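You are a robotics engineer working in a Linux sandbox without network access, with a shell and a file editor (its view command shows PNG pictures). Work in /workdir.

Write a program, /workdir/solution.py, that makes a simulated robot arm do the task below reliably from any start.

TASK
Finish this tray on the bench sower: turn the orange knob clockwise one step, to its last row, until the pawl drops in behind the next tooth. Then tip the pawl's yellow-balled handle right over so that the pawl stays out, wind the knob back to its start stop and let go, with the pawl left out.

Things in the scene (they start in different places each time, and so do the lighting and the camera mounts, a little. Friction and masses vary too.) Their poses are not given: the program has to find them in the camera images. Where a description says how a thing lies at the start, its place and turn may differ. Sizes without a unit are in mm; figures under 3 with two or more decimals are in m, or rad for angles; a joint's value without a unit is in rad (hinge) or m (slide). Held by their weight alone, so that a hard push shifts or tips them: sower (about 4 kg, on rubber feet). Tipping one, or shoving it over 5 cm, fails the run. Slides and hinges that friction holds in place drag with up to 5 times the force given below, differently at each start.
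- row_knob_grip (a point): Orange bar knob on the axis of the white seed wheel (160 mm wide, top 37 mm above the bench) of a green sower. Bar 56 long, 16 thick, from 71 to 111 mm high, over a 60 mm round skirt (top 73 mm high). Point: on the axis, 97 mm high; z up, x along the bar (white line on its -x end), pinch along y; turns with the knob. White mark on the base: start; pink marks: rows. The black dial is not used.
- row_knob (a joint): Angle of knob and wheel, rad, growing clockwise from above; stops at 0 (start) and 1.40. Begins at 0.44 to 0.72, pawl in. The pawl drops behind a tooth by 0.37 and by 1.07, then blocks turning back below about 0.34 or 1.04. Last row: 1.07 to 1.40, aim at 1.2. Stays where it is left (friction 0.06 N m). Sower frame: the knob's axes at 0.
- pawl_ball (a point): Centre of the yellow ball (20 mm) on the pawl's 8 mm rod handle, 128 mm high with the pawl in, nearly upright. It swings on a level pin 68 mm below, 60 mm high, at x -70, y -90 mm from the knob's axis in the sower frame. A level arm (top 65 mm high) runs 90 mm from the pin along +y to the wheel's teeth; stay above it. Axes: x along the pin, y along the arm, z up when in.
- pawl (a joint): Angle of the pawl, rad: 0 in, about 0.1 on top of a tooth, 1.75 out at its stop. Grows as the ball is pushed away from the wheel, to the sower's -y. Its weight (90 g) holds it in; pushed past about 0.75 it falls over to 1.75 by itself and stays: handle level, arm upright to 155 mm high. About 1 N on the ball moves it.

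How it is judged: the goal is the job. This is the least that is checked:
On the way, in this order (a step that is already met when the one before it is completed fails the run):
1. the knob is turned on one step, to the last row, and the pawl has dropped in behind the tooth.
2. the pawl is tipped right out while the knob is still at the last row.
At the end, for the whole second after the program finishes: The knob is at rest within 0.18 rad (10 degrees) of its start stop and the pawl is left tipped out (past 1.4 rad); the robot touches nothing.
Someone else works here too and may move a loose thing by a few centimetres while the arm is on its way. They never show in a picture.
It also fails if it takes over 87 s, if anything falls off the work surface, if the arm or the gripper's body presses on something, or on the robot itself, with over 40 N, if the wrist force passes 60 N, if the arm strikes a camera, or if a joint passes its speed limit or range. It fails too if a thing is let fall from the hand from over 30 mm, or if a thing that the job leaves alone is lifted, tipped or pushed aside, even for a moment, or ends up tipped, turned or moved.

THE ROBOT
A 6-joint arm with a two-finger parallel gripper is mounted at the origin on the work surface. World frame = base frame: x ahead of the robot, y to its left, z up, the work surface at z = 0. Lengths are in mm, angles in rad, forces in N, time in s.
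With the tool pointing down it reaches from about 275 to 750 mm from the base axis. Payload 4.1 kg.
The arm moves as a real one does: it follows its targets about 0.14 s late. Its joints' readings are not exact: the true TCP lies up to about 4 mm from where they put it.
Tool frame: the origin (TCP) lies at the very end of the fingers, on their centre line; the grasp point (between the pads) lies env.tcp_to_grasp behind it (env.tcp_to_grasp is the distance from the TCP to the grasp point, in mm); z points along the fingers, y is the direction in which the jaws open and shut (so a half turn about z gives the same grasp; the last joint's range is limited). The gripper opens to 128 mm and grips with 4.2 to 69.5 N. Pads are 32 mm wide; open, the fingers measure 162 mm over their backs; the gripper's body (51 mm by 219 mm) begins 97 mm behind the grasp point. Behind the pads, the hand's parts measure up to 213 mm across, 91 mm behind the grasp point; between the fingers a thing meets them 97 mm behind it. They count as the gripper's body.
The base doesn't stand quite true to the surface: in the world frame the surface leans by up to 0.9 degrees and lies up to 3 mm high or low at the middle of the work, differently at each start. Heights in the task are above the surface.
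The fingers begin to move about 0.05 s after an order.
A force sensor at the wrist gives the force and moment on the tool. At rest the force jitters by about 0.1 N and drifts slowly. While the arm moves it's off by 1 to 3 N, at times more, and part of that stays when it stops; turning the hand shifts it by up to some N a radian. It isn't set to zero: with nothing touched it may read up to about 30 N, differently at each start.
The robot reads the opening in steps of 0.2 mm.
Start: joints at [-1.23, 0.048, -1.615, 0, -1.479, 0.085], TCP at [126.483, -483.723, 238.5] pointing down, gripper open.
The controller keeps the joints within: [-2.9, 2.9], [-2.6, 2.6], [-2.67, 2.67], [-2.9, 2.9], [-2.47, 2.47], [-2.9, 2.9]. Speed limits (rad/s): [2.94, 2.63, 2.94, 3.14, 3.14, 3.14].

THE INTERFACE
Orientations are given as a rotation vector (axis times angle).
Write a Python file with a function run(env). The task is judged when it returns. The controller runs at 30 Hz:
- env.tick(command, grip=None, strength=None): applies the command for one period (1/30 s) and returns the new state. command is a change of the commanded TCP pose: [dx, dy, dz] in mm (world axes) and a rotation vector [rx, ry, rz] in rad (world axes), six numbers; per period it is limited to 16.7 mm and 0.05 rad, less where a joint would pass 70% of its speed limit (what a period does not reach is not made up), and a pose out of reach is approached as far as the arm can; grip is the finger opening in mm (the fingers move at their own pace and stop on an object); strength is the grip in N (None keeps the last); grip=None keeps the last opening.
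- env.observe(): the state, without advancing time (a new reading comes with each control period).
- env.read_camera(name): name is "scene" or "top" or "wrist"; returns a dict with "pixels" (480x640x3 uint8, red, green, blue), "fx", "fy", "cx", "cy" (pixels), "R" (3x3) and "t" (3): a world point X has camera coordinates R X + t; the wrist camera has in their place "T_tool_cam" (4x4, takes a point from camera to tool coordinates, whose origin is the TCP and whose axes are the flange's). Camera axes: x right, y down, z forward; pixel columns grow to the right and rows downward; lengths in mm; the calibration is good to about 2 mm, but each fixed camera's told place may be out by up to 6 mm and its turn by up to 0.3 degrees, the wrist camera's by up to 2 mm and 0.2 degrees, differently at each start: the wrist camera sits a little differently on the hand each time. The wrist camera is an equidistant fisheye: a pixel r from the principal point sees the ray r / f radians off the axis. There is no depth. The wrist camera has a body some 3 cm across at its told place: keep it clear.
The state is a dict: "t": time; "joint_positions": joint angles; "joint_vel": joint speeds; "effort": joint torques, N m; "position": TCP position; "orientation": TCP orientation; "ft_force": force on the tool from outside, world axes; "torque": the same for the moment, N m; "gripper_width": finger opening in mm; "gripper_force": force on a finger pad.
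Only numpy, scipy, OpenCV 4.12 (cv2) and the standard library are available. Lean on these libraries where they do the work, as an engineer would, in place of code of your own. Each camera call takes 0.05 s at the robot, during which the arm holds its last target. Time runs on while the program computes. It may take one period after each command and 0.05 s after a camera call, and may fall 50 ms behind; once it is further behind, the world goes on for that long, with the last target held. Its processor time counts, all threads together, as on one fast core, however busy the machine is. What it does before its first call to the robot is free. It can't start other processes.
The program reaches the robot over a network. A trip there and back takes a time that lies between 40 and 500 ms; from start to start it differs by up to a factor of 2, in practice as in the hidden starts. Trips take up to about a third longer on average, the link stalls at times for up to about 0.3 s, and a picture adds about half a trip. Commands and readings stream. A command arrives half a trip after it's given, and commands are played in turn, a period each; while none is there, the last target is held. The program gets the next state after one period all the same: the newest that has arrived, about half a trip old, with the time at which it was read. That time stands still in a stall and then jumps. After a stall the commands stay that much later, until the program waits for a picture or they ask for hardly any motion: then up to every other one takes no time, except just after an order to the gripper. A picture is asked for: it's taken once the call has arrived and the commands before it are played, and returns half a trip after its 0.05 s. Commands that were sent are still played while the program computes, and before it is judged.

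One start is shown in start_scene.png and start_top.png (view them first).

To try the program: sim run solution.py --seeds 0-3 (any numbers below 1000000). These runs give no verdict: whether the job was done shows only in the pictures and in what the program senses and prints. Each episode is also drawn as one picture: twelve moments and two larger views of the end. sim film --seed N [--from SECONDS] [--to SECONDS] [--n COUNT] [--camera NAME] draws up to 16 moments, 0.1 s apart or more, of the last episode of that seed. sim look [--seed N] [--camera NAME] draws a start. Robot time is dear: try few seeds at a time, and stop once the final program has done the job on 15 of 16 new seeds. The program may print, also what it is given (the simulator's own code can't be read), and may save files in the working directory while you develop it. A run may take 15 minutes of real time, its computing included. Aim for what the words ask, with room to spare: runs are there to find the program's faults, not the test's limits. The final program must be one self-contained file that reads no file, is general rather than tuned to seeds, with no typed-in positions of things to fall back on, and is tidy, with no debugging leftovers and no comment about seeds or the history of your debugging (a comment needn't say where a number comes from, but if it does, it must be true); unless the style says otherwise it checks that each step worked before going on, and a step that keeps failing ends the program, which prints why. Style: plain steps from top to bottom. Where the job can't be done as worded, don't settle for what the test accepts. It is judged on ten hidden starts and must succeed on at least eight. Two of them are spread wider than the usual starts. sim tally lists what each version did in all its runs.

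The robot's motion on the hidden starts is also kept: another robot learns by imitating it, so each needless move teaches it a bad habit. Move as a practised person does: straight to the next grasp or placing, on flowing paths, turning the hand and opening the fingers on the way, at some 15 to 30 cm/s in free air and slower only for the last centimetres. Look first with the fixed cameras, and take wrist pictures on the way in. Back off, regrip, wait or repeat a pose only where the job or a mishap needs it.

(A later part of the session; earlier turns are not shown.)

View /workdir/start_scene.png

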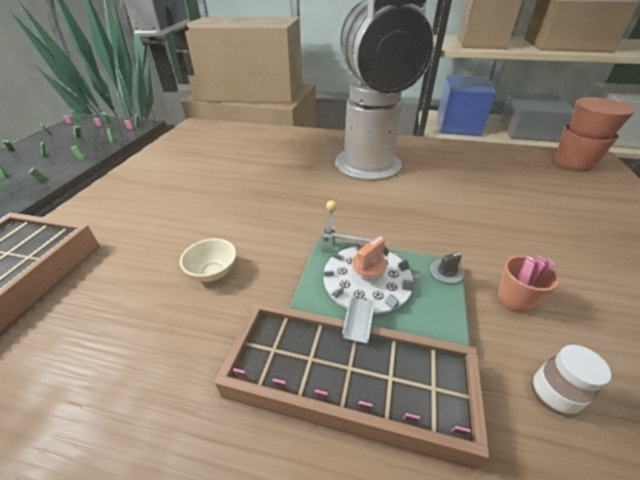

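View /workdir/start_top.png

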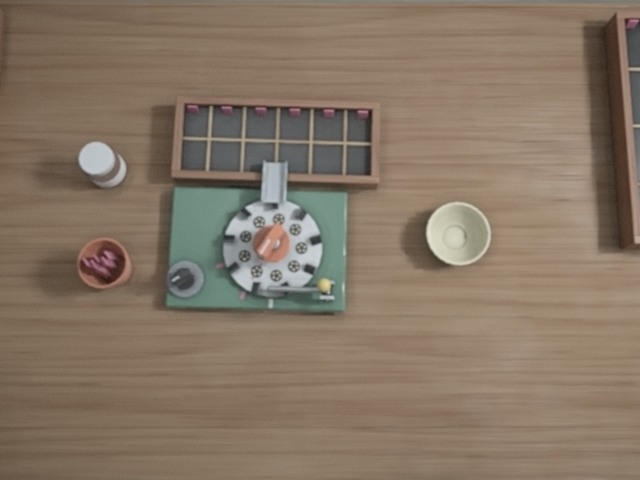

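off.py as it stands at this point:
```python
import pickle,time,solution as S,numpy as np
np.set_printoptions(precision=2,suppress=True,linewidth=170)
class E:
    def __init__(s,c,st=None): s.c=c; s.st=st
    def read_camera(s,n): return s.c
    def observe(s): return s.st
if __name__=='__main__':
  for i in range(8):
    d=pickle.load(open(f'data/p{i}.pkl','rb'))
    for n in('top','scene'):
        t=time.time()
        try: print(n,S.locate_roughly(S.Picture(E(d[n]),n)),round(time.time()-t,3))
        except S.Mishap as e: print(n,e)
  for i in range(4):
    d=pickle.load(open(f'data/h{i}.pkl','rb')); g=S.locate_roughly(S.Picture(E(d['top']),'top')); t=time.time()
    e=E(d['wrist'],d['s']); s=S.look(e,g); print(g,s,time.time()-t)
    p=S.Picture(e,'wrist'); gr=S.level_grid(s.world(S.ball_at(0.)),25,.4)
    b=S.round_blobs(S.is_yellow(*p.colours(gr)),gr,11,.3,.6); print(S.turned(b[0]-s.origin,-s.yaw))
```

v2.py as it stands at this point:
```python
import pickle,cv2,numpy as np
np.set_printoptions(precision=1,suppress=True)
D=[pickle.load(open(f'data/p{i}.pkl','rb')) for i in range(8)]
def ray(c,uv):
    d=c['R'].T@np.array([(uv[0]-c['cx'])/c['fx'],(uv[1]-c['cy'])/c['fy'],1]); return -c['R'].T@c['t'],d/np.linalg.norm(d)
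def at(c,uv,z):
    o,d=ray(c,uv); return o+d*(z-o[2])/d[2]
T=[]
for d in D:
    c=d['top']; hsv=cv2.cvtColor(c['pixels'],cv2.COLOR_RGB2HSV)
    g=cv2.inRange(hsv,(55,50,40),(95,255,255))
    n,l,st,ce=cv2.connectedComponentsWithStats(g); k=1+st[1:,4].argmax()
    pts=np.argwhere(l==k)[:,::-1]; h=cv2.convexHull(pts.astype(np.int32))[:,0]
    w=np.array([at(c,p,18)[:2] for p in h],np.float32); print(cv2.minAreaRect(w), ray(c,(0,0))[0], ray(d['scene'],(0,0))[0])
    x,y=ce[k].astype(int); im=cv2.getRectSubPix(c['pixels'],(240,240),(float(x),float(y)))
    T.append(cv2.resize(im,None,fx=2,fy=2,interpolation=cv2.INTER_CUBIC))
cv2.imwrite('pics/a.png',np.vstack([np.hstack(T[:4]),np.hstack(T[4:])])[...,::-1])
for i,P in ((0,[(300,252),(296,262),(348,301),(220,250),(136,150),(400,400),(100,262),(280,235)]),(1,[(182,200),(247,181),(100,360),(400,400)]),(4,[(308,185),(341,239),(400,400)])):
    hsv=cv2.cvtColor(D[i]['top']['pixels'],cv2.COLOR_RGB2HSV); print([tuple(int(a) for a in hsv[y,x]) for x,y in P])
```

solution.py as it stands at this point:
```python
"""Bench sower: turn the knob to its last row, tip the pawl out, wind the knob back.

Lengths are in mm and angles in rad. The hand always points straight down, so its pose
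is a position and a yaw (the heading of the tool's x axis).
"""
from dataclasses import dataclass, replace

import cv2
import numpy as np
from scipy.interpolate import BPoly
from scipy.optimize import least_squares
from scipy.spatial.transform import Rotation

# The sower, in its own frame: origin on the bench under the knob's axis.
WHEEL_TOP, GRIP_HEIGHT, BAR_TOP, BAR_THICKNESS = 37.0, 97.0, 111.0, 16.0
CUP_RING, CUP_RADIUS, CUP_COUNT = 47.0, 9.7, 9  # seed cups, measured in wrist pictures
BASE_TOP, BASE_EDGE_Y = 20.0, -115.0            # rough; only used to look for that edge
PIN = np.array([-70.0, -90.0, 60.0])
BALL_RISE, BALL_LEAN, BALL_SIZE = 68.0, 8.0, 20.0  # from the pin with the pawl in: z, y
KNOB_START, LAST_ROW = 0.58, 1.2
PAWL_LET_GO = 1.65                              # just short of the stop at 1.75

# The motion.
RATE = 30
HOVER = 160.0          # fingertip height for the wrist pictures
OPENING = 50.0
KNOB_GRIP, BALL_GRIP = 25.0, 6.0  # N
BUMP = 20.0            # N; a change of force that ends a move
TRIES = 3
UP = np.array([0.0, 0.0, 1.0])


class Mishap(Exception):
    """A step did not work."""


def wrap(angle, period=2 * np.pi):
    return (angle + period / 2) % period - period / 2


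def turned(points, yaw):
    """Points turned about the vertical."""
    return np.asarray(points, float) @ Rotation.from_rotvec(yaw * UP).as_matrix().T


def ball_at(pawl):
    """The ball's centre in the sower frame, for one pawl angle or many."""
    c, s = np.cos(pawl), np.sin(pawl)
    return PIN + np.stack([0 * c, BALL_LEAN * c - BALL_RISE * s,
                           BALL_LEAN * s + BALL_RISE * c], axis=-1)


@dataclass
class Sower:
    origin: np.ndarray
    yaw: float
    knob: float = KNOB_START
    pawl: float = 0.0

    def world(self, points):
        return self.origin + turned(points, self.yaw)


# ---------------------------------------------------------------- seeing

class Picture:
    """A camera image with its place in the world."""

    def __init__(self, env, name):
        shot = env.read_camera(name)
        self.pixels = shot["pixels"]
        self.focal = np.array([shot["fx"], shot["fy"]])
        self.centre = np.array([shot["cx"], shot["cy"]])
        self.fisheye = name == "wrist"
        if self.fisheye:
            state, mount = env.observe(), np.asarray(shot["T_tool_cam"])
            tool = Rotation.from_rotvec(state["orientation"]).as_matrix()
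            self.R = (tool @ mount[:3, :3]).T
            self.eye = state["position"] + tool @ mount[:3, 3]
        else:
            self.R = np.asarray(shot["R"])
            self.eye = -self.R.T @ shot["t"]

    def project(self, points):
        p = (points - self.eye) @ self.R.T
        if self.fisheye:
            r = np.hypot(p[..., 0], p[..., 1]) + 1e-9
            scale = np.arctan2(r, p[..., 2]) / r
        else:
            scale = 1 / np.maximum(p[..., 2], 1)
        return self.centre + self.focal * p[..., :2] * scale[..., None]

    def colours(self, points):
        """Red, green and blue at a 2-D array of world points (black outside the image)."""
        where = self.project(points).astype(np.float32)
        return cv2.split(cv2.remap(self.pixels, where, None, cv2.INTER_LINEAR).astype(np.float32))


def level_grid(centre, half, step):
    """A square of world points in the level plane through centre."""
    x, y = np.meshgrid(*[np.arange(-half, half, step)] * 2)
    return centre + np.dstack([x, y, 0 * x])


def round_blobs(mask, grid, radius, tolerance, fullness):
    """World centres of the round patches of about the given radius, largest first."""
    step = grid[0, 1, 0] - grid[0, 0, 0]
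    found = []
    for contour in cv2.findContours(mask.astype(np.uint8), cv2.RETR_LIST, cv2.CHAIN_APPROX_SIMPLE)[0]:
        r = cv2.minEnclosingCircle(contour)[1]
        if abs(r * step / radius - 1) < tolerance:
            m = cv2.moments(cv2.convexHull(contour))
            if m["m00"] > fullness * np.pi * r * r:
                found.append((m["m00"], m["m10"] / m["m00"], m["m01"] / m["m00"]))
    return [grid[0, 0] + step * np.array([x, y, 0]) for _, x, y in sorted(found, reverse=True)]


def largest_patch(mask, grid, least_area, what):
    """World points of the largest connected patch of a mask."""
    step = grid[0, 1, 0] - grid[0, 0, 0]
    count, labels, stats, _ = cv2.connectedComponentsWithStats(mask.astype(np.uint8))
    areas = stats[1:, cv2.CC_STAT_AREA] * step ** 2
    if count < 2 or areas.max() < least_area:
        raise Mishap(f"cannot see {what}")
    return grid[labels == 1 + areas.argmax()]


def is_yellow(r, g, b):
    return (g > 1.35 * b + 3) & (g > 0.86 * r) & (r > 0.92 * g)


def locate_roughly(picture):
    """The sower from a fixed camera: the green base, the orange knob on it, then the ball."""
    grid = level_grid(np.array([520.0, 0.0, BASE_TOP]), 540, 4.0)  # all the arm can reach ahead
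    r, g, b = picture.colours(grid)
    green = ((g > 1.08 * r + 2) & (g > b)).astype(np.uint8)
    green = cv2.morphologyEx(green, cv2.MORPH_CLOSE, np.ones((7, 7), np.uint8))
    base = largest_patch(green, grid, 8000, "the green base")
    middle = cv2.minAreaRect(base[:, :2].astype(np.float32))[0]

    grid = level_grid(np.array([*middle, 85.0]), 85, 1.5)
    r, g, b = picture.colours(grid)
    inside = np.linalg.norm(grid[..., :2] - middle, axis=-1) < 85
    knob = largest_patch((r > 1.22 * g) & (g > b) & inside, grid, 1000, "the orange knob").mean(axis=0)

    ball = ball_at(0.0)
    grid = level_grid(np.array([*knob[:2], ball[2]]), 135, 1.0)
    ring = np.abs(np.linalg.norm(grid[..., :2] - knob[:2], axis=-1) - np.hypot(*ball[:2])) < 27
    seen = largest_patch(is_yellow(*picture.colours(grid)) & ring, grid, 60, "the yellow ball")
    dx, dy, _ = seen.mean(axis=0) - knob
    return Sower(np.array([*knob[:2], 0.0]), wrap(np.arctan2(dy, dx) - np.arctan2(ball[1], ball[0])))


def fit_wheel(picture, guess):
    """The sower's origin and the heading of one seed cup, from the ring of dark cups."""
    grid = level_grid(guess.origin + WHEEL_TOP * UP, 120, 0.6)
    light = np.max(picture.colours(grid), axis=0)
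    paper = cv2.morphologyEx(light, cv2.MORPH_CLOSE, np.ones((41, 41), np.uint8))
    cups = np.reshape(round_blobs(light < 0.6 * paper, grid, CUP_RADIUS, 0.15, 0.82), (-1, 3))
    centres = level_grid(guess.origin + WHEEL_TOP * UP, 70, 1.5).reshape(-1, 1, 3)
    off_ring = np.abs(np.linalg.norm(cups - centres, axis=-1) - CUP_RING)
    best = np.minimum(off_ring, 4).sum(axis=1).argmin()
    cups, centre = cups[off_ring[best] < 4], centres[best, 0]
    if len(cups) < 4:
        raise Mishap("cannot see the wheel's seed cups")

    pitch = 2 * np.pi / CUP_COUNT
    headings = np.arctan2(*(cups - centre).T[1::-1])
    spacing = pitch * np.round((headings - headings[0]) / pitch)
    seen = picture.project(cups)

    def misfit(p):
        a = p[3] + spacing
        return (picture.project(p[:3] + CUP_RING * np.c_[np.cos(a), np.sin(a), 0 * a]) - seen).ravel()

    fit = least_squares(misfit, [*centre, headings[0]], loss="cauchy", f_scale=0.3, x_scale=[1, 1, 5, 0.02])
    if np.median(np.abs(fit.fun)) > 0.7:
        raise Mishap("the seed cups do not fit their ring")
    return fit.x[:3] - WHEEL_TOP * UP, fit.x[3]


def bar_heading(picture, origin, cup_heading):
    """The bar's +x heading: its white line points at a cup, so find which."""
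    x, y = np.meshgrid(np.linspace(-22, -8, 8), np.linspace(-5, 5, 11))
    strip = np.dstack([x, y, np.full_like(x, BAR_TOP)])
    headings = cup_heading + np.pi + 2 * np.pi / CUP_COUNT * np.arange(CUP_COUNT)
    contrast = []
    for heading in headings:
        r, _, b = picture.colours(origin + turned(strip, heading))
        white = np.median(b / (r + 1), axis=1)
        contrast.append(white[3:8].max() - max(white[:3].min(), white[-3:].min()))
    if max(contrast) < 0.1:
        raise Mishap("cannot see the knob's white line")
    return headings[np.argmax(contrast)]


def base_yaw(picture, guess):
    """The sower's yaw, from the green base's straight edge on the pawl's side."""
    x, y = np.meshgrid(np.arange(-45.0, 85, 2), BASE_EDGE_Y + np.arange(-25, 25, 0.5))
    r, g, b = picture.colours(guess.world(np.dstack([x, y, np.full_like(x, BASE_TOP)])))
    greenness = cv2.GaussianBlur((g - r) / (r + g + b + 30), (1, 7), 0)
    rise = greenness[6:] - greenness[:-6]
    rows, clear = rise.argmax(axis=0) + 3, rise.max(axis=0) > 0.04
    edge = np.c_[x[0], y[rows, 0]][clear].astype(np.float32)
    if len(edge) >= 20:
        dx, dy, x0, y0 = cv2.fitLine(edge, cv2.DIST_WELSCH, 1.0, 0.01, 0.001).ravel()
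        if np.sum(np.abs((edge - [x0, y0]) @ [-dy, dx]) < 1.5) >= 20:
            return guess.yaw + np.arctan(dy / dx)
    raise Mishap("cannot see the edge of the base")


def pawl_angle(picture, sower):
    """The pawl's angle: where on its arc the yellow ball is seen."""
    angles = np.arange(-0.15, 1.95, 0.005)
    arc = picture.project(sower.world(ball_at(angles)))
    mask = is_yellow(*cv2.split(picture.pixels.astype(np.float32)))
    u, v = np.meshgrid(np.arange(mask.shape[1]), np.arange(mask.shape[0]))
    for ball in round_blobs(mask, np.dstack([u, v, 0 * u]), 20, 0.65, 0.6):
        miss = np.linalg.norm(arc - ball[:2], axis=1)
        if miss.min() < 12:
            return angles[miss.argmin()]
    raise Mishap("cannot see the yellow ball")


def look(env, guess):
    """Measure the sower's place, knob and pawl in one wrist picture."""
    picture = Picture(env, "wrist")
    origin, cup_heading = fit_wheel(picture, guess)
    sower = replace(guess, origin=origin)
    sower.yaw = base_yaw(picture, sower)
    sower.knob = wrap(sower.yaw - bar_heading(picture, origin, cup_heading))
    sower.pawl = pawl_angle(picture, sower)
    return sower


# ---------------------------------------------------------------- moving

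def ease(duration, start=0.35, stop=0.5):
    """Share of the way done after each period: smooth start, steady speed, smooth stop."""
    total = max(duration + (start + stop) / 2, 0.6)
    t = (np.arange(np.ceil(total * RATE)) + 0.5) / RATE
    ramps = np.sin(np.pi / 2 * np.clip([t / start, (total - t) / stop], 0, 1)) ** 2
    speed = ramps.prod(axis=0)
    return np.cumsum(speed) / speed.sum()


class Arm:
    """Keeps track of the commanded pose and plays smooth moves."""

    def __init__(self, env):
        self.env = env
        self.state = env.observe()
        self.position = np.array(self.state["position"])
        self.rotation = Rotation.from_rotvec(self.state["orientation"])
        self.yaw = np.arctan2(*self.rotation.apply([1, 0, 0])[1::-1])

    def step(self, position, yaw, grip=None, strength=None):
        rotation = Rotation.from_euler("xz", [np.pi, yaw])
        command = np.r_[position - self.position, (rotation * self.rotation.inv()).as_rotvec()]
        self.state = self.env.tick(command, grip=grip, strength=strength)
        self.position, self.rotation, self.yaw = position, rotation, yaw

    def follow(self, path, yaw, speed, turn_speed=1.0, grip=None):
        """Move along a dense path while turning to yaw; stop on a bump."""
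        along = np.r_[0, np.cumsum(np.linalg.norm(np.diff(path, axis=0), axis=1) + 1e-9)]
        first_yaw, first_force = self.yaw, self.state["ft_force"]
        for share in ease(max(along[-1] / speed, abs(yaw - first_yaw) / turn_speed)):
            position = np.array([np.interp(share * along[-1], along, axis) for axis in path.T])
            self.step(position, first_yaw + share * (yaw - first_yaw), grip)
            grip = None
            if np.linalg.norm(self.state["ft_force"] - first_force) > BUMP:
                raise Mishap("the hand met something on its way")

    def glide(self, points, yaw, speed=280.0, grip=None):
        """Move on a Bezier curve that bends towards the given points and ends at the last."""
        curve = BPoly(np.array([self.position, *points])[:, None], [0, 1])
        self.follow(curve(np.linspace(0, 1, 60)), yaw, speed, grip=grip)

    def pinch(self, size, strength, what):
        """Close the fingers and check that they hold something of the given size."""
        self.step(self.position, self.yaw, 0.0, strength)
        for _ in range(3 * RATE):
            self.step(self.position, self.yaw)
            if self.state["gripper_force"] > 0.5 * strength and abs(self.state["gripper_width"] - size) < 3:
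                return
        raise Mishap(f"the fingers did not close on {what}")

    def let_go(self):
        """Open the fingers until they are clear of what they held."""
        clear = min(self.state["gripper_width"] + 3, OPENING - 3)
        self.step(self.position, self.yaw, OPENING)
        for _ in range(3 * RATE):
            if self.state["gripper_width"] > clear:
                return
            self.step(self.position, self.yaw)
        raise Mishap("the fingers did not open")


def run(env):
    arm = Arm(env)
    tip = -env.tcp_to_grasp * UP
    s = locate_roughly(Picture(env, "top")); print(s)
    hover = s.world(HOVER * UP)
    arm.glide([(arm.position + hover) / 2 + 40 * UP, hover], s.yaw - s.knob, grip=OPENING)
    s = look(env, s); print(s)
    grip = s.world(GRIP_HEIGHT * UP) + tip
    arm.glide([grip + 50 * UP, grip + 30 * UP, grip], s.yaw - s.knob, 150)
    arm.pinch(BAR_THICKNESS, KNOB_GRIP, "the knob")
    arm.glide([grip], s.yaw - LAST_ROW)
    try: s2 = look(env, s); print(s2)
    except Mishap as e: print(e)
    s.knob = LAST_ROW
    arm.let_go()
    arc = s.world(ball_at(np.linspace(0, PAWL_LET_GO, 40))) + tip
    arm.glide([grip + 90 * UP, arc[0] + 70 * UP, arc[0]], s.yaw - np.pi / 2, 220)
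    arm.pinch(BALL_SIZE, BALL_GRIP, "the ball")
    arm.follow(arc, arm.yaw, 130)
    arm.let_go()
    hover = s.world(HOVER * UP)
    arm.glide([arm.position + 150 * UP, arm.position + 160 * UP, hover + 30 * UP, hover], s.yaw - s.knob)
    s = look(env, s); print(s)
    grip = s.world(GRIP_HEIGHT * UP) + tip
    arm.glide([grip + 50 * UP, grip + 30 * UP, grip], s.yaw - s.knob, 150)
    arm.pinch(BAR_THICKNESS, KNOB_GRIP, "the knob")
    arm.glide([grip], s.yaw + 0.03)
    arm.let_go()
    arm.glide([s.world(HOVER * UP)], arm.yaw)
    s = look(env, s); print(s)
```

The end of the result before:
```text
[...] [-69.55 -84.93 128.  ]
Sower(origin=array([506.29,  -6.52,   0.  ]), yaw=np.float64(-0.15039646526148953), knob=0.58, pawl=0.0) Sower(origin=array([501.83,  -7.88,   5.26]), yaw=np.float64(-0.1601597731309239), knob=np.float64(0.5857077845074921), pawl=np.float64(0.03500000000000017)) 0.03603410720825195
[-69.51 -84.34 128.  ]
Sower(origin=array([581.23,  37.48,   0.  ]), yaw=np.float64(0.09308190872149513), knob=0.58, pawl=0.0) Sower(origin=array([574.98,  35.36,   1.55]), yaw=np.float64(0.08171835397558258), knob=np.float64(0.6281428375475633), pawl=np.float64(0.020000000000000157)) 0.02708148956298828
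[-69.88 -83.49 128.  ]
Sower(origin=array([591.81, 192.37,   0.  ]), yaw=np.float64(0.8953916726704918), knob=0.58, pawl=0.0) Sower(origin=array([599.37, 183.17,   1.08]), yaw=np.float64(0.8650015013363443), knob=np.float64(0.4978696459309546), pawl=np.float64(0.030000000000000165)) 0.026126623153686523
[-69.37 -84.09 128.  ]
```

```bash
cd /workdir; sed -i 's/= 68.0, 8.0, 20.0/= 68.0, 6.0, 20.0/' solution.py; cat solution.py tail.py > dev.py; sim run dev.py --seeds 0-1
cat > lg.py <<'E'
import pickle,sys,numpy as np,cv2
from scipy.spatial.transform import Rotation as R
np.set_printoptions(precision=2,suppress=True,linewidth=170)
log,pics=pickle.load(open(sys.argv[1],'rb')); k=int(sys.argv[2]); a=int(sys.argv[3]) if len(sys.argv)>3 else 70
f0=log[pics[1][3]][2]
for i,(c,g,s) in enumerate(log):
    if i>=a and (i%k==0 or g is not None):
        r=R.from_rotvec(s['orientation']); x=r.apply([1,0,0])
        print(i,'%.2f'%s['t'],s['position'].round(1),'%.3f'%np.arctan2(x[1],x[0]),'F',r.inv().apply(s['ft_force']-f0['ft_force']).round(1),'Tz %.3f'%(s['torque'][2]-f0['torque'][2]),'w %.1f %.1f'%(s['gripper_width'],s['gripper_force']),g if g is not None else '')
I=[p[1]['pixels'] for p in pics[1:]]; I+=[I[0]*0]*(len(I)%2)
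cv2.imwrite('pics/a.png',np.vstack([np.hstack(I[i:i+2]) for i in range(0,len(I),2)])[...,::-1])
E
```

```text
seed 0: ran (17.36 s, 0.06 s of it while the program computed)
  peaks (forces smoothed over 0.04 s; joint_speed as a share of its limit): {'wrist_N': 12.79, 'joint_speed': 0.32}
  printed:
    Sower(origin=array([506.28541561,  -6.51756874,   0.        ]), yaw=np.float64(-0.16227239147309058), knob=0.58, pawl=0.0)
       t=3.2 [503.1  -7.9   6. ] moved [-3.2 -1.4  6. ] yaw -0.162 (+0.000) knob 0.581 pawl 0.000
    Sower(origin=array([503.12821389,  -7.9062205 ,   5.98249884]), yaw=np.float64(-0.16227239147309058), knob=np.float64(0.5810356811356776), pawl=np.float64(1.3877787807814457e-16))
       t=6.0 [500.7  -7.4   4.5] moved [-2.4  0.5 -1.5] yaw -0.165 (-0.002) knob 1.191 pawl 0.000
    Sower(origin=array([500.74018612,  -7.40434729,   4.46836181]), yaw=np.float64(-0.16457149978276187), knob=np.float64(1.1906469720506045), pawl=np.float64(1.3877787807814457e-16))
       t=11.5 [500.8  -7.5   2.9] moved [-2.3  0.4 -3. ] yaw -0.162 (+0.000) knob 1.191 pawl 1.755
    Sower(origin=array([500.78597319,  -7.53006974,   2.94728057]), yaw=np.float64(-0.16227239147309058), knob=np.float64(1.1910522095770144), pawl=np.float64(1.7550000000000017))
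       t=15.9 [498.6  -9.3   5.2] moved [-2.2 -1.7  2.3] yaw -0.162 (+0.000) knob -0.010 pawl 1.755
    Sower(origin=array([498.56066989,  -9.25058312,   5.22364313]), yaw=np.float64(-0.16227239147309058), knob=np.float64(-0.009912024637147354), pawl=np.float64(1.7550000000000017))
    data/r13899881.pkl
seed 1: ran (17.42 s)
  peaks (forces smoothed over 0.04 s; joint_speed as a share of its limit): {'wrist_N': 14.27, 'joint_speed': 0.32}
  printed:
    Sower(origin=array([591.81048943, 192.36711683,   0.        ]), yaw=np.float64(0.8835157464588912), knob=0.58, pawl=0.0)
       t=3.9 [600.3 184.4   0.7] moved [ 8.5 -7.9  0.7] yaw 0.870 (-0.013) knob 0.498 pawl 0.000
    Sower(origin=array([600.31887761, 184.44997938,   0.68648726]), yaw=np.float64(0.8702865188340576), knob=np.float64(0.4982592631869638), pawl=np.float64(1.3877787807814457e-16))
       t=6.6 [5.987e+02 1.833e+02 1.000e-01] moved [-1.6 -1.1 -0.6] yaw 0.852 (-0.019) knob 1.171 pawl 0.005
    Sower(origin=array([5.98726303e+02, 1.83334431e+02, 7.70595072e-02]), yaw=np.float64(0.8515268118451269), knob=np.float64(1.171456652262786), pawl=np.float64(0.005000000000000143))
       t=12.0 [599.1 184.   -3.6] moved [-1.2 -0.5 -4.3] yaw 0.870 (+0.000) knob 1.190 pawl 1.755
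    Sower(origin=array([599.14890558, 183.98228649,  -3.57142405]), yaw=np.float64(0.8702865188340576), knob=np.float64(1.1900434078412498), pawl=np.float64(1.7550000000000017))
    Traceback (most recent call last):
      File "/workdir/dev.py", line 344, in run
        try: _run(e)
             ~~~~^^^
      File "/workdir/dev.py", line 324, in run
        arm.pinch(BAR_THICKNESS, KNOB_GRIP, "the knob")
        ~~~~~~~~~^^^^^^^^^^^^^^^^^^^^^^^^^^^^^^^^^^^^^^
      File "/workdir/dev.py", line 286, in pinch
        raise Mishap(f"the fingers did not close on {what}")
    program.Mishap: the fingers did not close on the knob
    
    data/r13899642.pkl
seed 0 drawn, picture: /workdir/pics/film_14_0.png
seed 1 drawn, picture: /workdir/pics/film_14_1.png
2 run
```

```bash
cd /workdir; python3 lg.py data/r13899881.pkl 5; python3 lg.py data/r13899642.pkl 6
```

View /workdir/pics/a.png

View /workdir/pics/film_14_0.png

```text
70 2.59 [442.3 -85.1 185.2] -0.837 F [-0.8  0.8 -0.5] Tz 0.007 w 49.9 0.0 
75 2.77 [471.6 -48.1 174.5] -0.791 F [-0.7 -2.7  1.1] Tz 0.002 w 49.9 0.0 
80 3.27 [505.5  -7.5 161. ] -0.743 F [-0.1 -0.2 -0.6] Tz 0.002 w 49.9 0.0 
85 3.45 [506.2  -7.5 161.8] -0.743 F [-0.5  0.  -0.5] Tz 0.005 w 49.9 0.0 
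90 3.62 [507.1  -7.4 160.7] -0.743 F [-0.5  0.1 -0.2] Tz -0.007 w 49.9 0.0 
95 3.79 [506.8  -7.5 149.3] -0.743 F [ 0.2  0.1 -1.5] Tz -0.004 w 49.9 0.0 
100 3.95 [502.8  -8.2 125.6] -0.743 F [-0.9 -0.4  0.3] Tz -0.003 w 49.9 0.0 
105 4.09 [501.4  -8.5 106.4] -0.743 F [0.  0.  0.1] Tz 0.004 w 49.9 0.0 
106 4.15 [501.5  -8.5 101. ] -0.743 F [0.1 0.2 0.5] Tz 0.001 w 49.9 0.0 0.0
110 4.28 [502.6  -8.4  94. ] -0.743 F [-0.2 -0.3  0.2] Tz 0.003 w 49.9 0.0 
115 4.45 [503.5  -8.4  92.4] -0.743 F [-0.4 -0.3  0.1] Tz 0.003 w 36.9 0.0 
120 4.61 [503.4  -8.7  92.4] -0.743 F [-2.6  0.4 -2.4] Tz -0.129 w 15.9 25.0 
125 4.78 [503.4  -8.7  92.4] -0.743 F [-2.   1.6 -4. ] Tz -0.127 w 15.9 25.0 
130 4.93 [503.4  -8.7  92.4] -0.743 F [-1.9  2.2 -5.9] Tz -0.106 w 15.9 25.0 
135 5.12 [503.4  -8.7  92.4] -0.784 F [-2.   5.3 -6.3] Tz 0.295 w 15.9 25.0 
140 5.28 [503.3  -8.8  92.4] -0.903 F [ 0.8  7.2 -8.4] Tz 0.314 w 15.9 25.0 
145 5.45 [503.   -9.   92.4] -1.064 F [ 1.6  8.3 -8.6] Tz 0.336 w 15.9 25.0 
150 5.61 [502.8  -9.1  92.4] -1.212 F [ 2.5  8.  -8.5] Tz 0.312 w 15.9 25.0 
153 6.08 [502.6  -9.1  92.4] -1.360 F [ 4.2  8.  -8.3] Tz 0.312 w 15.9 25.0 50.0
155 6.16 [502.6  -9.1  92.4] -1.361 F [ 4.3  8.1 -8.4] Tz 0.320 w 15.9 25.0 
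160 6.33 [503.4  -8.9  92.4] -1.362 F [ 0.1 -0.8 -0.8] Tz 0.031 w 20.6 0.0 
165 6.48 [503.7  -8.7  92.3] -1.362 F [-0.4 -0.6 -0.4] Tz 0.030 w 46.2 0.0 
170 6.66 [503.6  -8.7  92.1] -1.363 F [-0.5 -0.7 -0.3] Tz 0.019 w 49.9 0.0 
175 6.83 [500.9  -8.8  96.8] -1.379 F [ 0.1 -1.1  1. ] Tz 0.022 w 49.9 0.0 
180 6.99 [497.7 -12.1 123.9] -1.431 F [-0.3 -1.3 -0.8] Tz 0.029 w 49.9 0.0 
185 7.12 [490.4 -20.6 148. ] -1.481 F [-1.8 -0.8 -1.9] Tz 0.037 w 49.9 0.0 
190 7.31 [465.3 -43.9 169.5] -1.566 F [-0.9 -1.1 -1.6] Tz 0.029 w 49.9 0.0 
195 7.48 [438.2 -67.5 163.7] -1.645 F [-0.4  0.  -1.3] Tz 0.034 w 49.9 0.0 
199 7.62 [424.6 -77.7 143.9] -1.697 F [0.2 0.6 1.1] Tz 0.028 w 49.9 0.0 0.0
200 7.66 [422.9 -78.6 139.3] -1.706 F [0.6 0.4 0.3] Tz 0.029 w 49.9 0.0 
205 7.83 [420.5 -79.4 124.3] -1.728 F [-0.8 -0.8  0.7] Tz 0.033 w 49.8 0.0 
210 7.99 [421.2 -79.4 123. ] -1.731 F [-0.3 14.8 -3.6] Tz 0.025 w 22.3 7.3 
215 8.17 [419.5 -79.2 123. ] -1.732 F [-0.7  6.4  1.4] Tz 0.040 w 19.3 6.0 
220 8.32 [419.4 -79.3 123.1] -1.732 F [-0.5  6.2  1.5] Tz 0.029 w 19.3 6.0 
225 8.48 [418.8 -82.9 123.1] -1.731 F [-1.4  6.4 -2.8] Tz 0.027 w 19.3 6.0 
230 8.66 [416.3 -98.5 122. ] -1.731 F [-0.3  8.7  3.2] Tz 0.026 w 19.3 6.0 
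235 8.82 [ 413.1 -118.3  114.8] -1.733 F [-1.  10.9  0.6] Tz 0.041 w 19.5 6.0 
240 8.97 [ 410.6 -132.7  103.5] -1.734 F [ 1.3 11.1 -2.1] Tz 0.031 w 19.5 6.0 
245 9.16 [ 408.3 -146.4   83. ] -1.735 F [-0.1  9.2 -0.8] Tz 0.037 w 19.3 6.0 
250 9.32 [ 407.2 -151.4   65.3] -1.735 F [-1.1  5.6  0.3] Tz 0.041 w 19.3 6.0 50.0
255 9.45 [ 407.  -152.1   57.7] -1.734 F [-1.3  5.1 -0. ] Tz 0.030 w 19.3 6.0 
260 9.63 [ 409.2 -152.7   55.8] -1.733 F [-0.2 -1.7 -0.5] Tz 0.029 w 30.9 0.0 
265 9.81 [ 409.6 -153.    56.1] -1.733 F [-0.  -0.6 -0.4] Tz 0.028 w 49.3 0.0 
270 9.96 [ 409.5 -153.2   56.2] -1.733 F [-0.1 -0.6 -0.3] Tz 0.026 w 49.9 0.0 
275 10.15 [ 405.5 -152.3   63.5] -1.718 F [-1.6 -0.3  2.3] Tz 0.031 w 49.9 0.0 
280 10.32 [ 406.7 -152.5  102.1] -1.672 F [ 0.1 -1.5  0.5] Tz 0.028 w 49.9 0.0 
285 10.47 [ 411.7 -150.   144. ] -1.626 F [-0.5 -1.2 -0.4] Tz 0.034 w 49.9 0.0 
290 10.65 [ 427.6 -129.9  188. ] -1.563 F [ 1.8 -0.9 -2.9] Tz 0.029 w 49.9 0.0 
295 10.82 [452.1 -93.2 200.9] -1.501 F [ 1.7  0.2 -1.3] Tz 0.027 w 49.9 0.0 
300 10.97 [473.9 -55.8 195.2] -1.443 F [ 0.2 -0.8 -0.9] Tz 0.032 w 49.9 0.0 
305 11.52 [502.4  -9.6 167.1] -1.364 F [-0.3 -0.3  0. ] Tz 0.025 w 49.9 0.0 
310 11.68 [503.3  -9.5 167.9] -1.364 F [-0.1 -0.3 -0.5] Tz 0.036 w 49.9 0.0 
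315 11.82 [503.6  -9.1 167.4] -1.363 F [-0.2 -0.2 -0.3] Tz 0.032 w 49.9 0.0 
320 12.01 [504.6  -8.5 161.6] -1.362 F [ 0.2 -0.5 -0.6] Tz 0.033 w 49.9 0.0 
325 12.17 [502.4  -8.2 142.1] -1.359 F [-0.1 -0.4  0.4] Tz 0.025 w 49.9 0.0 
330 12.34 [499.3  -8.2 114.4] -1.356 F [-1.1 -0.6 -0.3] Tz 0.022 w 49.9 0.0 
334 12.47 [499.2  -8.2  98.4] -1.355 F [-1.   0.  -0.2] Tz 0.028 w 49.9 0.0 0.0
335 12.51 [499.3  -8.2  95.7] -1.354 F [-1.4 -0.6  0.7] Tz 0.021 w 49.9 0.0 
340 12.68 [500.4  -8.1  89.3] -1.353 F [-0.2 -0.4  0.1] Tz 0.027 w 49.8 0.0 
345 12.83 [501.4  -8.   89.5] -1.353 F [-0.5 -1.2 -1.7] Tz 0.029 w 25.3 0.8 
350 12.97 [502.2  -7.9  89.7] -1.353 F [ 0.3 -2.7  0.2] Tz -0.184 w 15.9 32.4 
355 13.18 [502.2  -7.9  89.7] -1.353 F [ 0.5 -4.7 -1.6] Tz -0.184 w 15.9 32.4 
360 13.34 [502.2  -7.9  89.7] -1.338 F [ 0.9 -6.1 -2.6] Tz -0.259 w 16.0 32.5 
365 13.50 [502.2  -7.9  89.7] -1.250 F [ 0.7 -6.2 -1.8] Tz -0.274 w 16.0 32.4 
370 13.67 [502.2  -7.9  89.7] -1.097 F [ 2.4 -7.6 -1.6] Tz -0.273 w 16.0 32.4 
375 13.82 [502.3  -7.8  89.7] -0.941 F [ 2.5 -6.3 -2.3] Tz -0.282 w 16.0 31.9 
380 14.00 [502.3  -7.8  89.7] -0.773 F [ 3.3 -6.3 -4.5] Tz -0.289 w 16.0 31.7 
385 14.17 [502.3  -7.8  89.7] -0.607 F [ 4.5 -5.5 -4.1] Tz -0.298 w 16.0 31.6 
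390 14.33 [502.4  -7.7  89.7] -0.453 F [ 5.8 -4.1 -3.7] Tz -0.318 w 16.0 31.5 
395 14.48 [502.4  -7.7  89.7] -0.311 F [ 6.1 -3.1 -3.5] Tz -0.307 w 16.0 31.5 
398 14.58 [502.4  -7.7  89.7] -0.231 F [ 6.9 -2.3 -2.5] Tz -0.312 w 16.0 31.5 50.0
400 14.68 [502.4  -7.6  89.7] -0.179 F [ 6.7 -1.9 -2.9] Tz -0.296 w 16.0 31.6 
405 14.84 [502.   -7.7  89.6] -0.138 F [ 0.7  3.6 -4.2] Tz -0.053 w 18.5 2.3 
410 15.00 [500.   -7.7  88.6] -0.132 F [-0.8  0.3 -0.1] Tz -0.036 w 45.4 0.0 
415 15.18 [499.8  -7.8  88.5] -0.132 F [-0.7  0.  -0.4] Tz -0.037 w 49.9 0.0 
420 15.34 [498.1  -8.   93.8] -0.132 F [-1.4  0.4  1.9] Tz -0.043 w 49.9 0.0 
425 15.51 [499.6  -8.  122.8] -0.132 F [-0.5  0.4 -0.3] Tz -0.035 w 49.9 0.0 
72 2.62 [432.1 -37.4 205.6] -0.249 F [ 1.3 -0.5 -2.3] Tz 0.013 w 49.9 0.0 
78 2.82 [463.4   8.3 198.2] -0.139 F [-0.2  0.9 -2. ] Tz 0.001 w 49.9 0.0 
84 3.02 [494.7  53.9 190.2] -0.030 F [0.5 0.5 0.3] Tz -0.002 w 49.9 0.0 
90 3.22 [525.9  99.4 181.5] 0.080 F [ 1.3 -0.1  0.7] Tz -0.005 w 49.9 0.0 
96 3.42 [557.4 144.7 172.1] 0.189 F [ 2.1  0.1 -1.7] Tz -0.001 w 49.9 0.0 
102 3.89 [590.4 192.3 160. ] 0.303 F [0. 0. 0.] Tz 0.000 w 49.9 0.0 
108 4.09 [591.2 192.2 161.8] 0.303 F [ 0.3 -0.2 -0.2] Tz -0.003 w 49.9 0.0 
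114 4.28 [593.  191.7 159.2] 0.307 F [ 0.3 -0.4 -0.9] Tz -0.013 w 49.9 0.0 
120 4.50 [598.7 186.9 136. ] 0.327 F [ 0.8 -0.3 -1.6] Tz -0.005 w 49.9 0.0 
126 4.70 [598.6 183.7 104.4] 0.352 F [0.7 1.4 1.1] Tz -0.009 w 49.9 0.0 
130 4.83 [598.5 183.7  92.5] 0.363 F [ 0.5 -0.2  0.6] Tz -0.004 w 49.9 0.0 0.0
132 4.89 [599.1 183.9  89.5] 0.367 F [0.4 0.3 0.1] Tz -0.007 w 49.9 0.0 
138 5.09 [600.8 184.5  87.3] 0.372 F [ 0.2  0.1 -0.6] Tz -0.010 w 36.9 0.0 
144 5.29 [601.1 184.   87.3] 0.372 F [ 0.3  1.3 -3.8] Tz -0.075 w 15.9 25.0 
150 5.48 [601.1 184.   87.2] 0.372 F [-0.   0.9 -8.6] Tz -0.069 w 15.9 25.0 
156 5.70 [601.2 184.   87.2] 0.340 F [-0.1  3.1 -7.7] Tz 0.256 w 15.9 25.0 
162 5.89 [601.2 183.7  87.2] 0.198 F [ 0.3  6.4 -6.1] Tz 0.285 w 15.9 25.0 
168 6.10 [601.3 183.4  87.2] -0.005 F [ 0.5  8.7 -8. ] Tz 0.311 w 15.9 25.0 
174 6.29 [601.3 183.   87.2] -0.186 F [ 2.6  9.9 -8.2] Tz 0.286 w 15.9 25.0 
177 6.67 [601.2 182.7  87.2] -0.325 F [ 3.7 10.1 -8.6] Tz 0.302 w 15.9 25.1 50.0
180 6.79 [601.2 182.7  87.2] -0.327 F [ 3.8 10.  -8.6] Tz 0.300 w 15.9 25.1 
186 7.01 [600.6 184.1  86.5] -0.329 F [ 0.8  0.2 -0.4] Tz 0.025 w 35.5 0.0 
192 7.20 [600.3 184.1  86. ] -0.330 F [ 0.7  0.2 -0.4] Tz 0.018 w 49.8 0.0 
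198 7.41 [598.1 183.5  89.7] -0.344 F [0.3 1.  0.8] Tz 0.014 w 49.9 0.0 
204 7.61 [601.3 176.7 124. ] -0.409 F [-0.1 -0.2  0.6] Tz 0.025 w 49.9 0.0 
210 7.80 [608.9 149.8 157.3] -0.492 F [-0.4  0.6 -3.3] Tz 0.029 w 49.9 0.0 
216 8.00 [616.1 107.2 162.3] -0.585 F [-0.2  0.5 -2.3] Tz 0.031 w 49.9 0.0 
222 8.17 [619.9  82.  142.3] -0.655 F [ 2.5  1.  -0.5] Tz 0.037 w 49.9 0.0 
223 8.20 [619.2  79.6 136.4] -0.665 F [ 0.6 -0.5  0.7] Tz 0.038 w 49.9 0.0 0.0
228 8.41 [616.6  76.8 115.2] -0.696 F [0.9 0.2 0.3] Tz 0.035 w 49.8 0.0 
234 8.59 [618.4  76.7 117. ] -0.699 F [ 1.9 12.8  9.3] Tz 0.087 w 22.5 6.2 
240 8.79 [618.1  76.1 117. ] -0.699 F [2.2 8.5 5.3] Tz 0.070 w 19.3 6.0 
246 9.00 [618.8  75.5 117.2] -0.699 F [ 0.3  8.3 10.6] Tz 0.069 w 19.3 6.0 
252 9.19 [627.6  68.  117.6] -0.698 F [-0.8 10.7  4.2] Tz 0.044 w 19.5 6.0 
258 9.40 [647.2  52.1 110.7] -0.700 F [-0.1 12.2 -0.8] Tz 0.068 w 21.2 6.0 
264 9.61 [663.2  38.2  93.1] -0.701 F [ 0.6 12.2 -1.4] Tz 0.066 w 21.5 6.0 
270 9.81 [672.1  30.3  70.5] -0.701 F [ 2.7 12.2 -1.8] Tz 0.070 w 21.7 6.0 
274 9.93 [673.8  28.4  58.2] -0.701 F [ 1.3 11.9  0.3] Tz 0.066 w 21.2 6.0 50.0
276 10.00 [674.   28.1  53.9] -0.701 F [ 1.7 11.7  0.4] Tz 0.073 w 21.2 6.0 
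282 10.18 [675.2  28.6  50.3] -0.701 F [ 0.8 -0.3 -1.7] Tz 0.049 w 25.7 0.0 
288 10.41 [676.8  29.2  50.5] -0.700 F [ 0.8  0.1 -0.3] Tz 0.044 w 49.5 0.0 
294 10.61 [675.7  29.2  51.5] -0.696 F [ 1.4 -0.3  1.1] Tz 0.043 w 49.9 0.0 
300 10.79 [673.4  29.   76.2] -0.661 F [-1.  -0.5  1.2] Tz 0.043 w 49.9 0.0 
306 10.99 [675.4  32.1 134.1] -0.597 F [ 2.2  1.2 -1.6] Tz 0.046 w 49.9 0.0 
312 11.21 [665.2  58.9 184. ] -0.524 F [ 1.6  0.7 -2.7] Tz 0.026 w 49.9 0.0 
318 11.41 [639.4 108.2 193.8] -0.448 F [ 1.2 -0.5  1.2] Tz 0.029 w 49.9 0.0 
324 11.61 [615.  156.1 184.1] -0.378 F [-1.1  0.2 -0.3] Tz 0.014 w 49.9 0.0 
330 12.07 [600.7 183.8 160.4] -0.331 F [ 0.9  0.2 -0.3] Tz 0.010 w 49.9 0.0 
336 12.28 [601.  183.9 160.6] -0.331 F [ 0.7  0.2 -0.4] Tz 0.012 w 49.9 0.0 
342 12.47 [601.9 184.4 156.2] -0.330 F [ 0.3  0.3 -1.5] Tz 0.014 w 49.9 0.0 
348 12.68 [599.5 184.  130.1] -0.326 F [ 0.3 -0.1 -2.2] Tz 0.020 w 49.9 0.0 
354 12.88 [597.7 183.5  98.3] -0.322 F [ 1.   0.2 -0. ] Tz 0.020 w 49.9 0.0 
357 12.98 [597.9 183.6  88.5] -0.321 F [ 1.3  0.9 -0.2] Tz 0.020 w 49.9 0.0 0.0
360 13.07 [598.2 183.7  83.7] -0.320 F [ 0.4 -0.2  0. ] Tz 0.016 w 49.9 0.0 
366 13.28 [599.4 184.1  82.3] -0.320 F [ 0.6  0.1 -0.5] Tz 0.018 w 30.5 0.0 
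372 13.47 [599.5 184.1  82.3] -0.320 F [ 0.5 -0.2 -0.7] Tz 0.006 w 24.3 25.0 
378 13.68 [599.5 184.1  82.3] -0.320 F [ 0.8 -0.4 -2. ] Tz 0.010 w 24.3 25.0 
384 13.88 [599.5 184.1  82.3] -0.320 F [ 1.2 -0.8 -3.3] Tz 0.016 w 24.3 25.0 
390 14.07 [599.5 184.1  82.2] -0.320 F [ 1.4 -1.3 -4.2] Tz 0.019 w 24.3 25.0 
396 14.28 [599.5 184.1  82.2] -0.320 F [ 1.8 -1.6 -4.9] Tz 0.020 w 24.3 25.0 
402 14.46 [599.5 184.1  82.2] -0.320 F [ 2.1 -1.9 -5.4] Tz 0.015 w 24.3 25.0 
408 14.68 [599.4 184.1  82.2] -0.320 F [ 2.3 -2.  -5.5] Tz 0.018 w 24.3 25.0 
414 14.86 [599.5 184.1  82.2] -0.320 F [ 2.3 -2.  -5.6] Tz 0.013 w 24.3 25.0 
420 15.07 [599.4 184.1  82.2] -0.320 F [ 2.2 -2.1 -5.6] Tz 0.017 w 24.3 25.0 
426 15.27 [599.4 184.1  82.2] -0.320 F [ 2.1 -2.  -5.7] Tz 0.011 w 24.3 25.0 
432 15.47 [599.4 184.1  82.2] -0.320 F [ 2.2 -1.9 -5.6] Tz 0.008 w 24.3 25.0 
438 15.68 [599.5 184.1  82.2] -0.320 F [ 2.2 -2.  -5.6] Tz 0.013 w 24.3 25.0 
444 15.88 [599.4 184.1  82.2] -0.320 F [ 2.3 -1.9 -5.6] Tz 0.013 w 24.3 25.0
```

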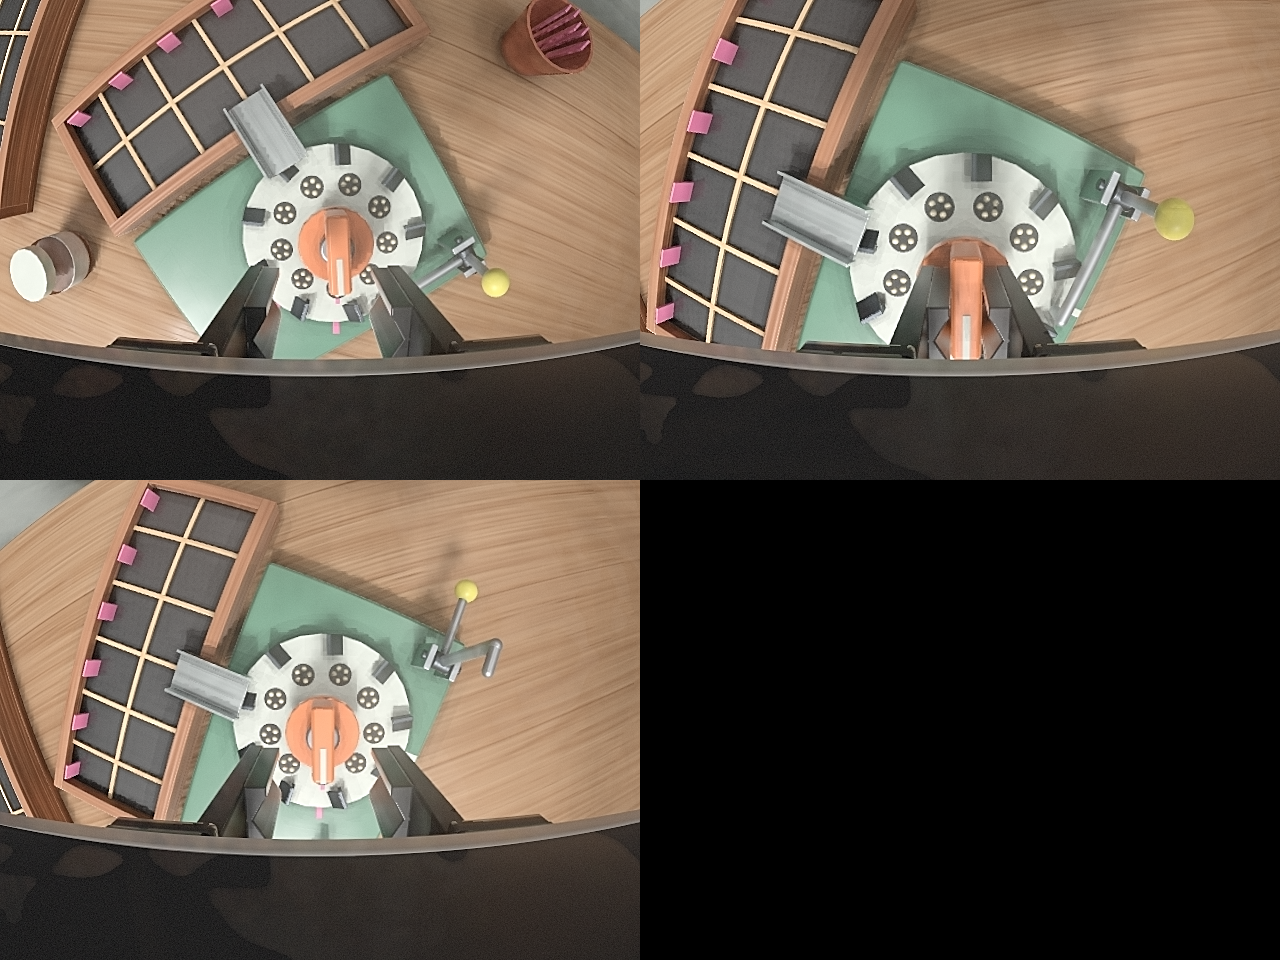

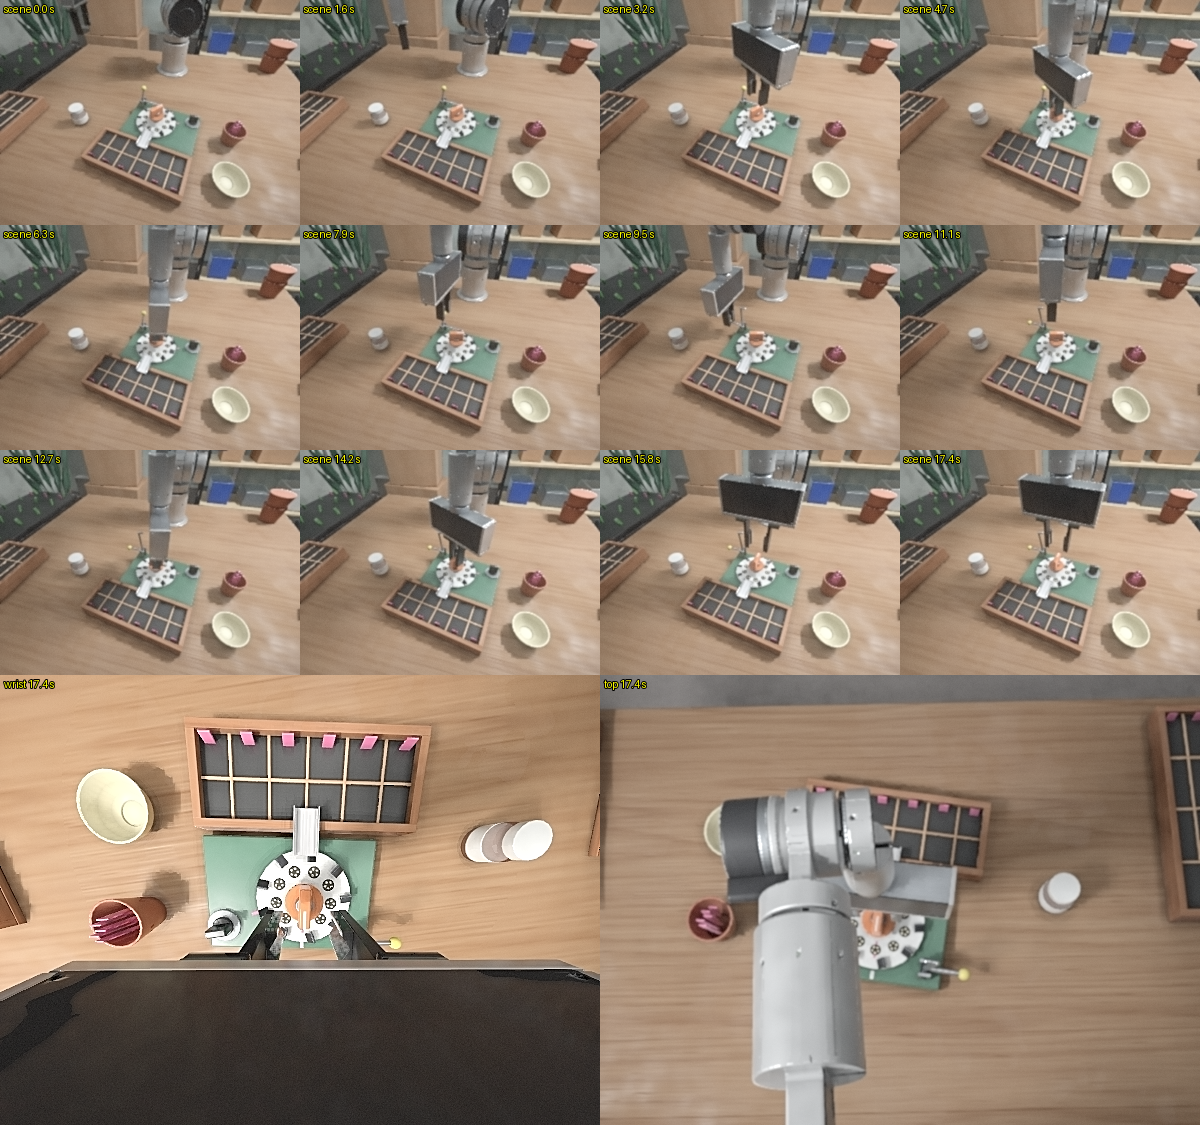

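```bash
cd /workdir; for s in $(seq 100 147); do sim look --seed $s --camera top >/dev/null; done; cat > v5.py <<'E'
from off import *
import cv2
c0=pickle.load(open('data/p0.pkl','rb'))['top']; T=[]
for k in range(100,148):
    im=cv2.imread(f'pics/look_{k}.png')[...,::-1].copy(); p=S.Picture(E(dict(c0,pixels=im)),'top'); v=im.copy()
    try:
        s=S.locate_roughly(p); print(k,im.shape,s.origin,round(s.yaw,2),round(s.yaw-np.arctan2(s.origin[1],s.origin[0]),2))
        q=p.project(s.world([[-90,-115,20],[97,-115,20],[97,170,20],[-90,170,20]])); cv2.polylines(v,[q.astype(np.int32)],True,(255,0,0),2)
    except S.Mishap as e: print(k,e)
    T.append(cv2.resize(v,(256,192),interpolation=cv2.INTER_AREA))
cv2.imwrite('pics/b.png',np.vstack([np.hstack(T[i:i+8]) for i in range(0,48,8)])[...,::-1])
log,pics=pickle.load(open('data/r13899642.pkl','rb')); g=S.Sower(np.array([600.,184,0]),.87); O=[]
for n,c,st,i in pics[1:]:
    p=S.Picture(E(c,st),n); x,y=np.meshgrid(np.arange(-100,100,.2),np.arange(-135,-100,.2))
    O.append(np.dstack(p.colours(g.world(np.dstack([x,y,0*x+20])))))
cv2.imwrite('pics/a.png',np.vstack(O)[...,::-1].astype(np.uint8))
E
python3 v5.py
```

View /workdir/pics/b.png

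View /workdir/pics/a.png

```text
[ WARN:0@0.289] global loadsave.cpp:275 findDecoder imread_('pics/look_100.png'): can't open/read file: check file path/integrity
Traceback (most recent call last):
  File "/workdir/v5.py", line 5, in <module>
    im=cv2.imread(f'pics/look_{k}.png')[...,::-1].copy(); p=S.Picture(E(dict(c0,pixels=im)),'top'); v=im.copy()
       ~~~~~~~~~~~~~~~~~~~~~~~~~~~~~~~~^^^^^^^^^^
TypeError: 'NoneType' object is not subscriptable
```

```text
The path /workdir/pics/b.png does not exist. Please provide a valid path.
```

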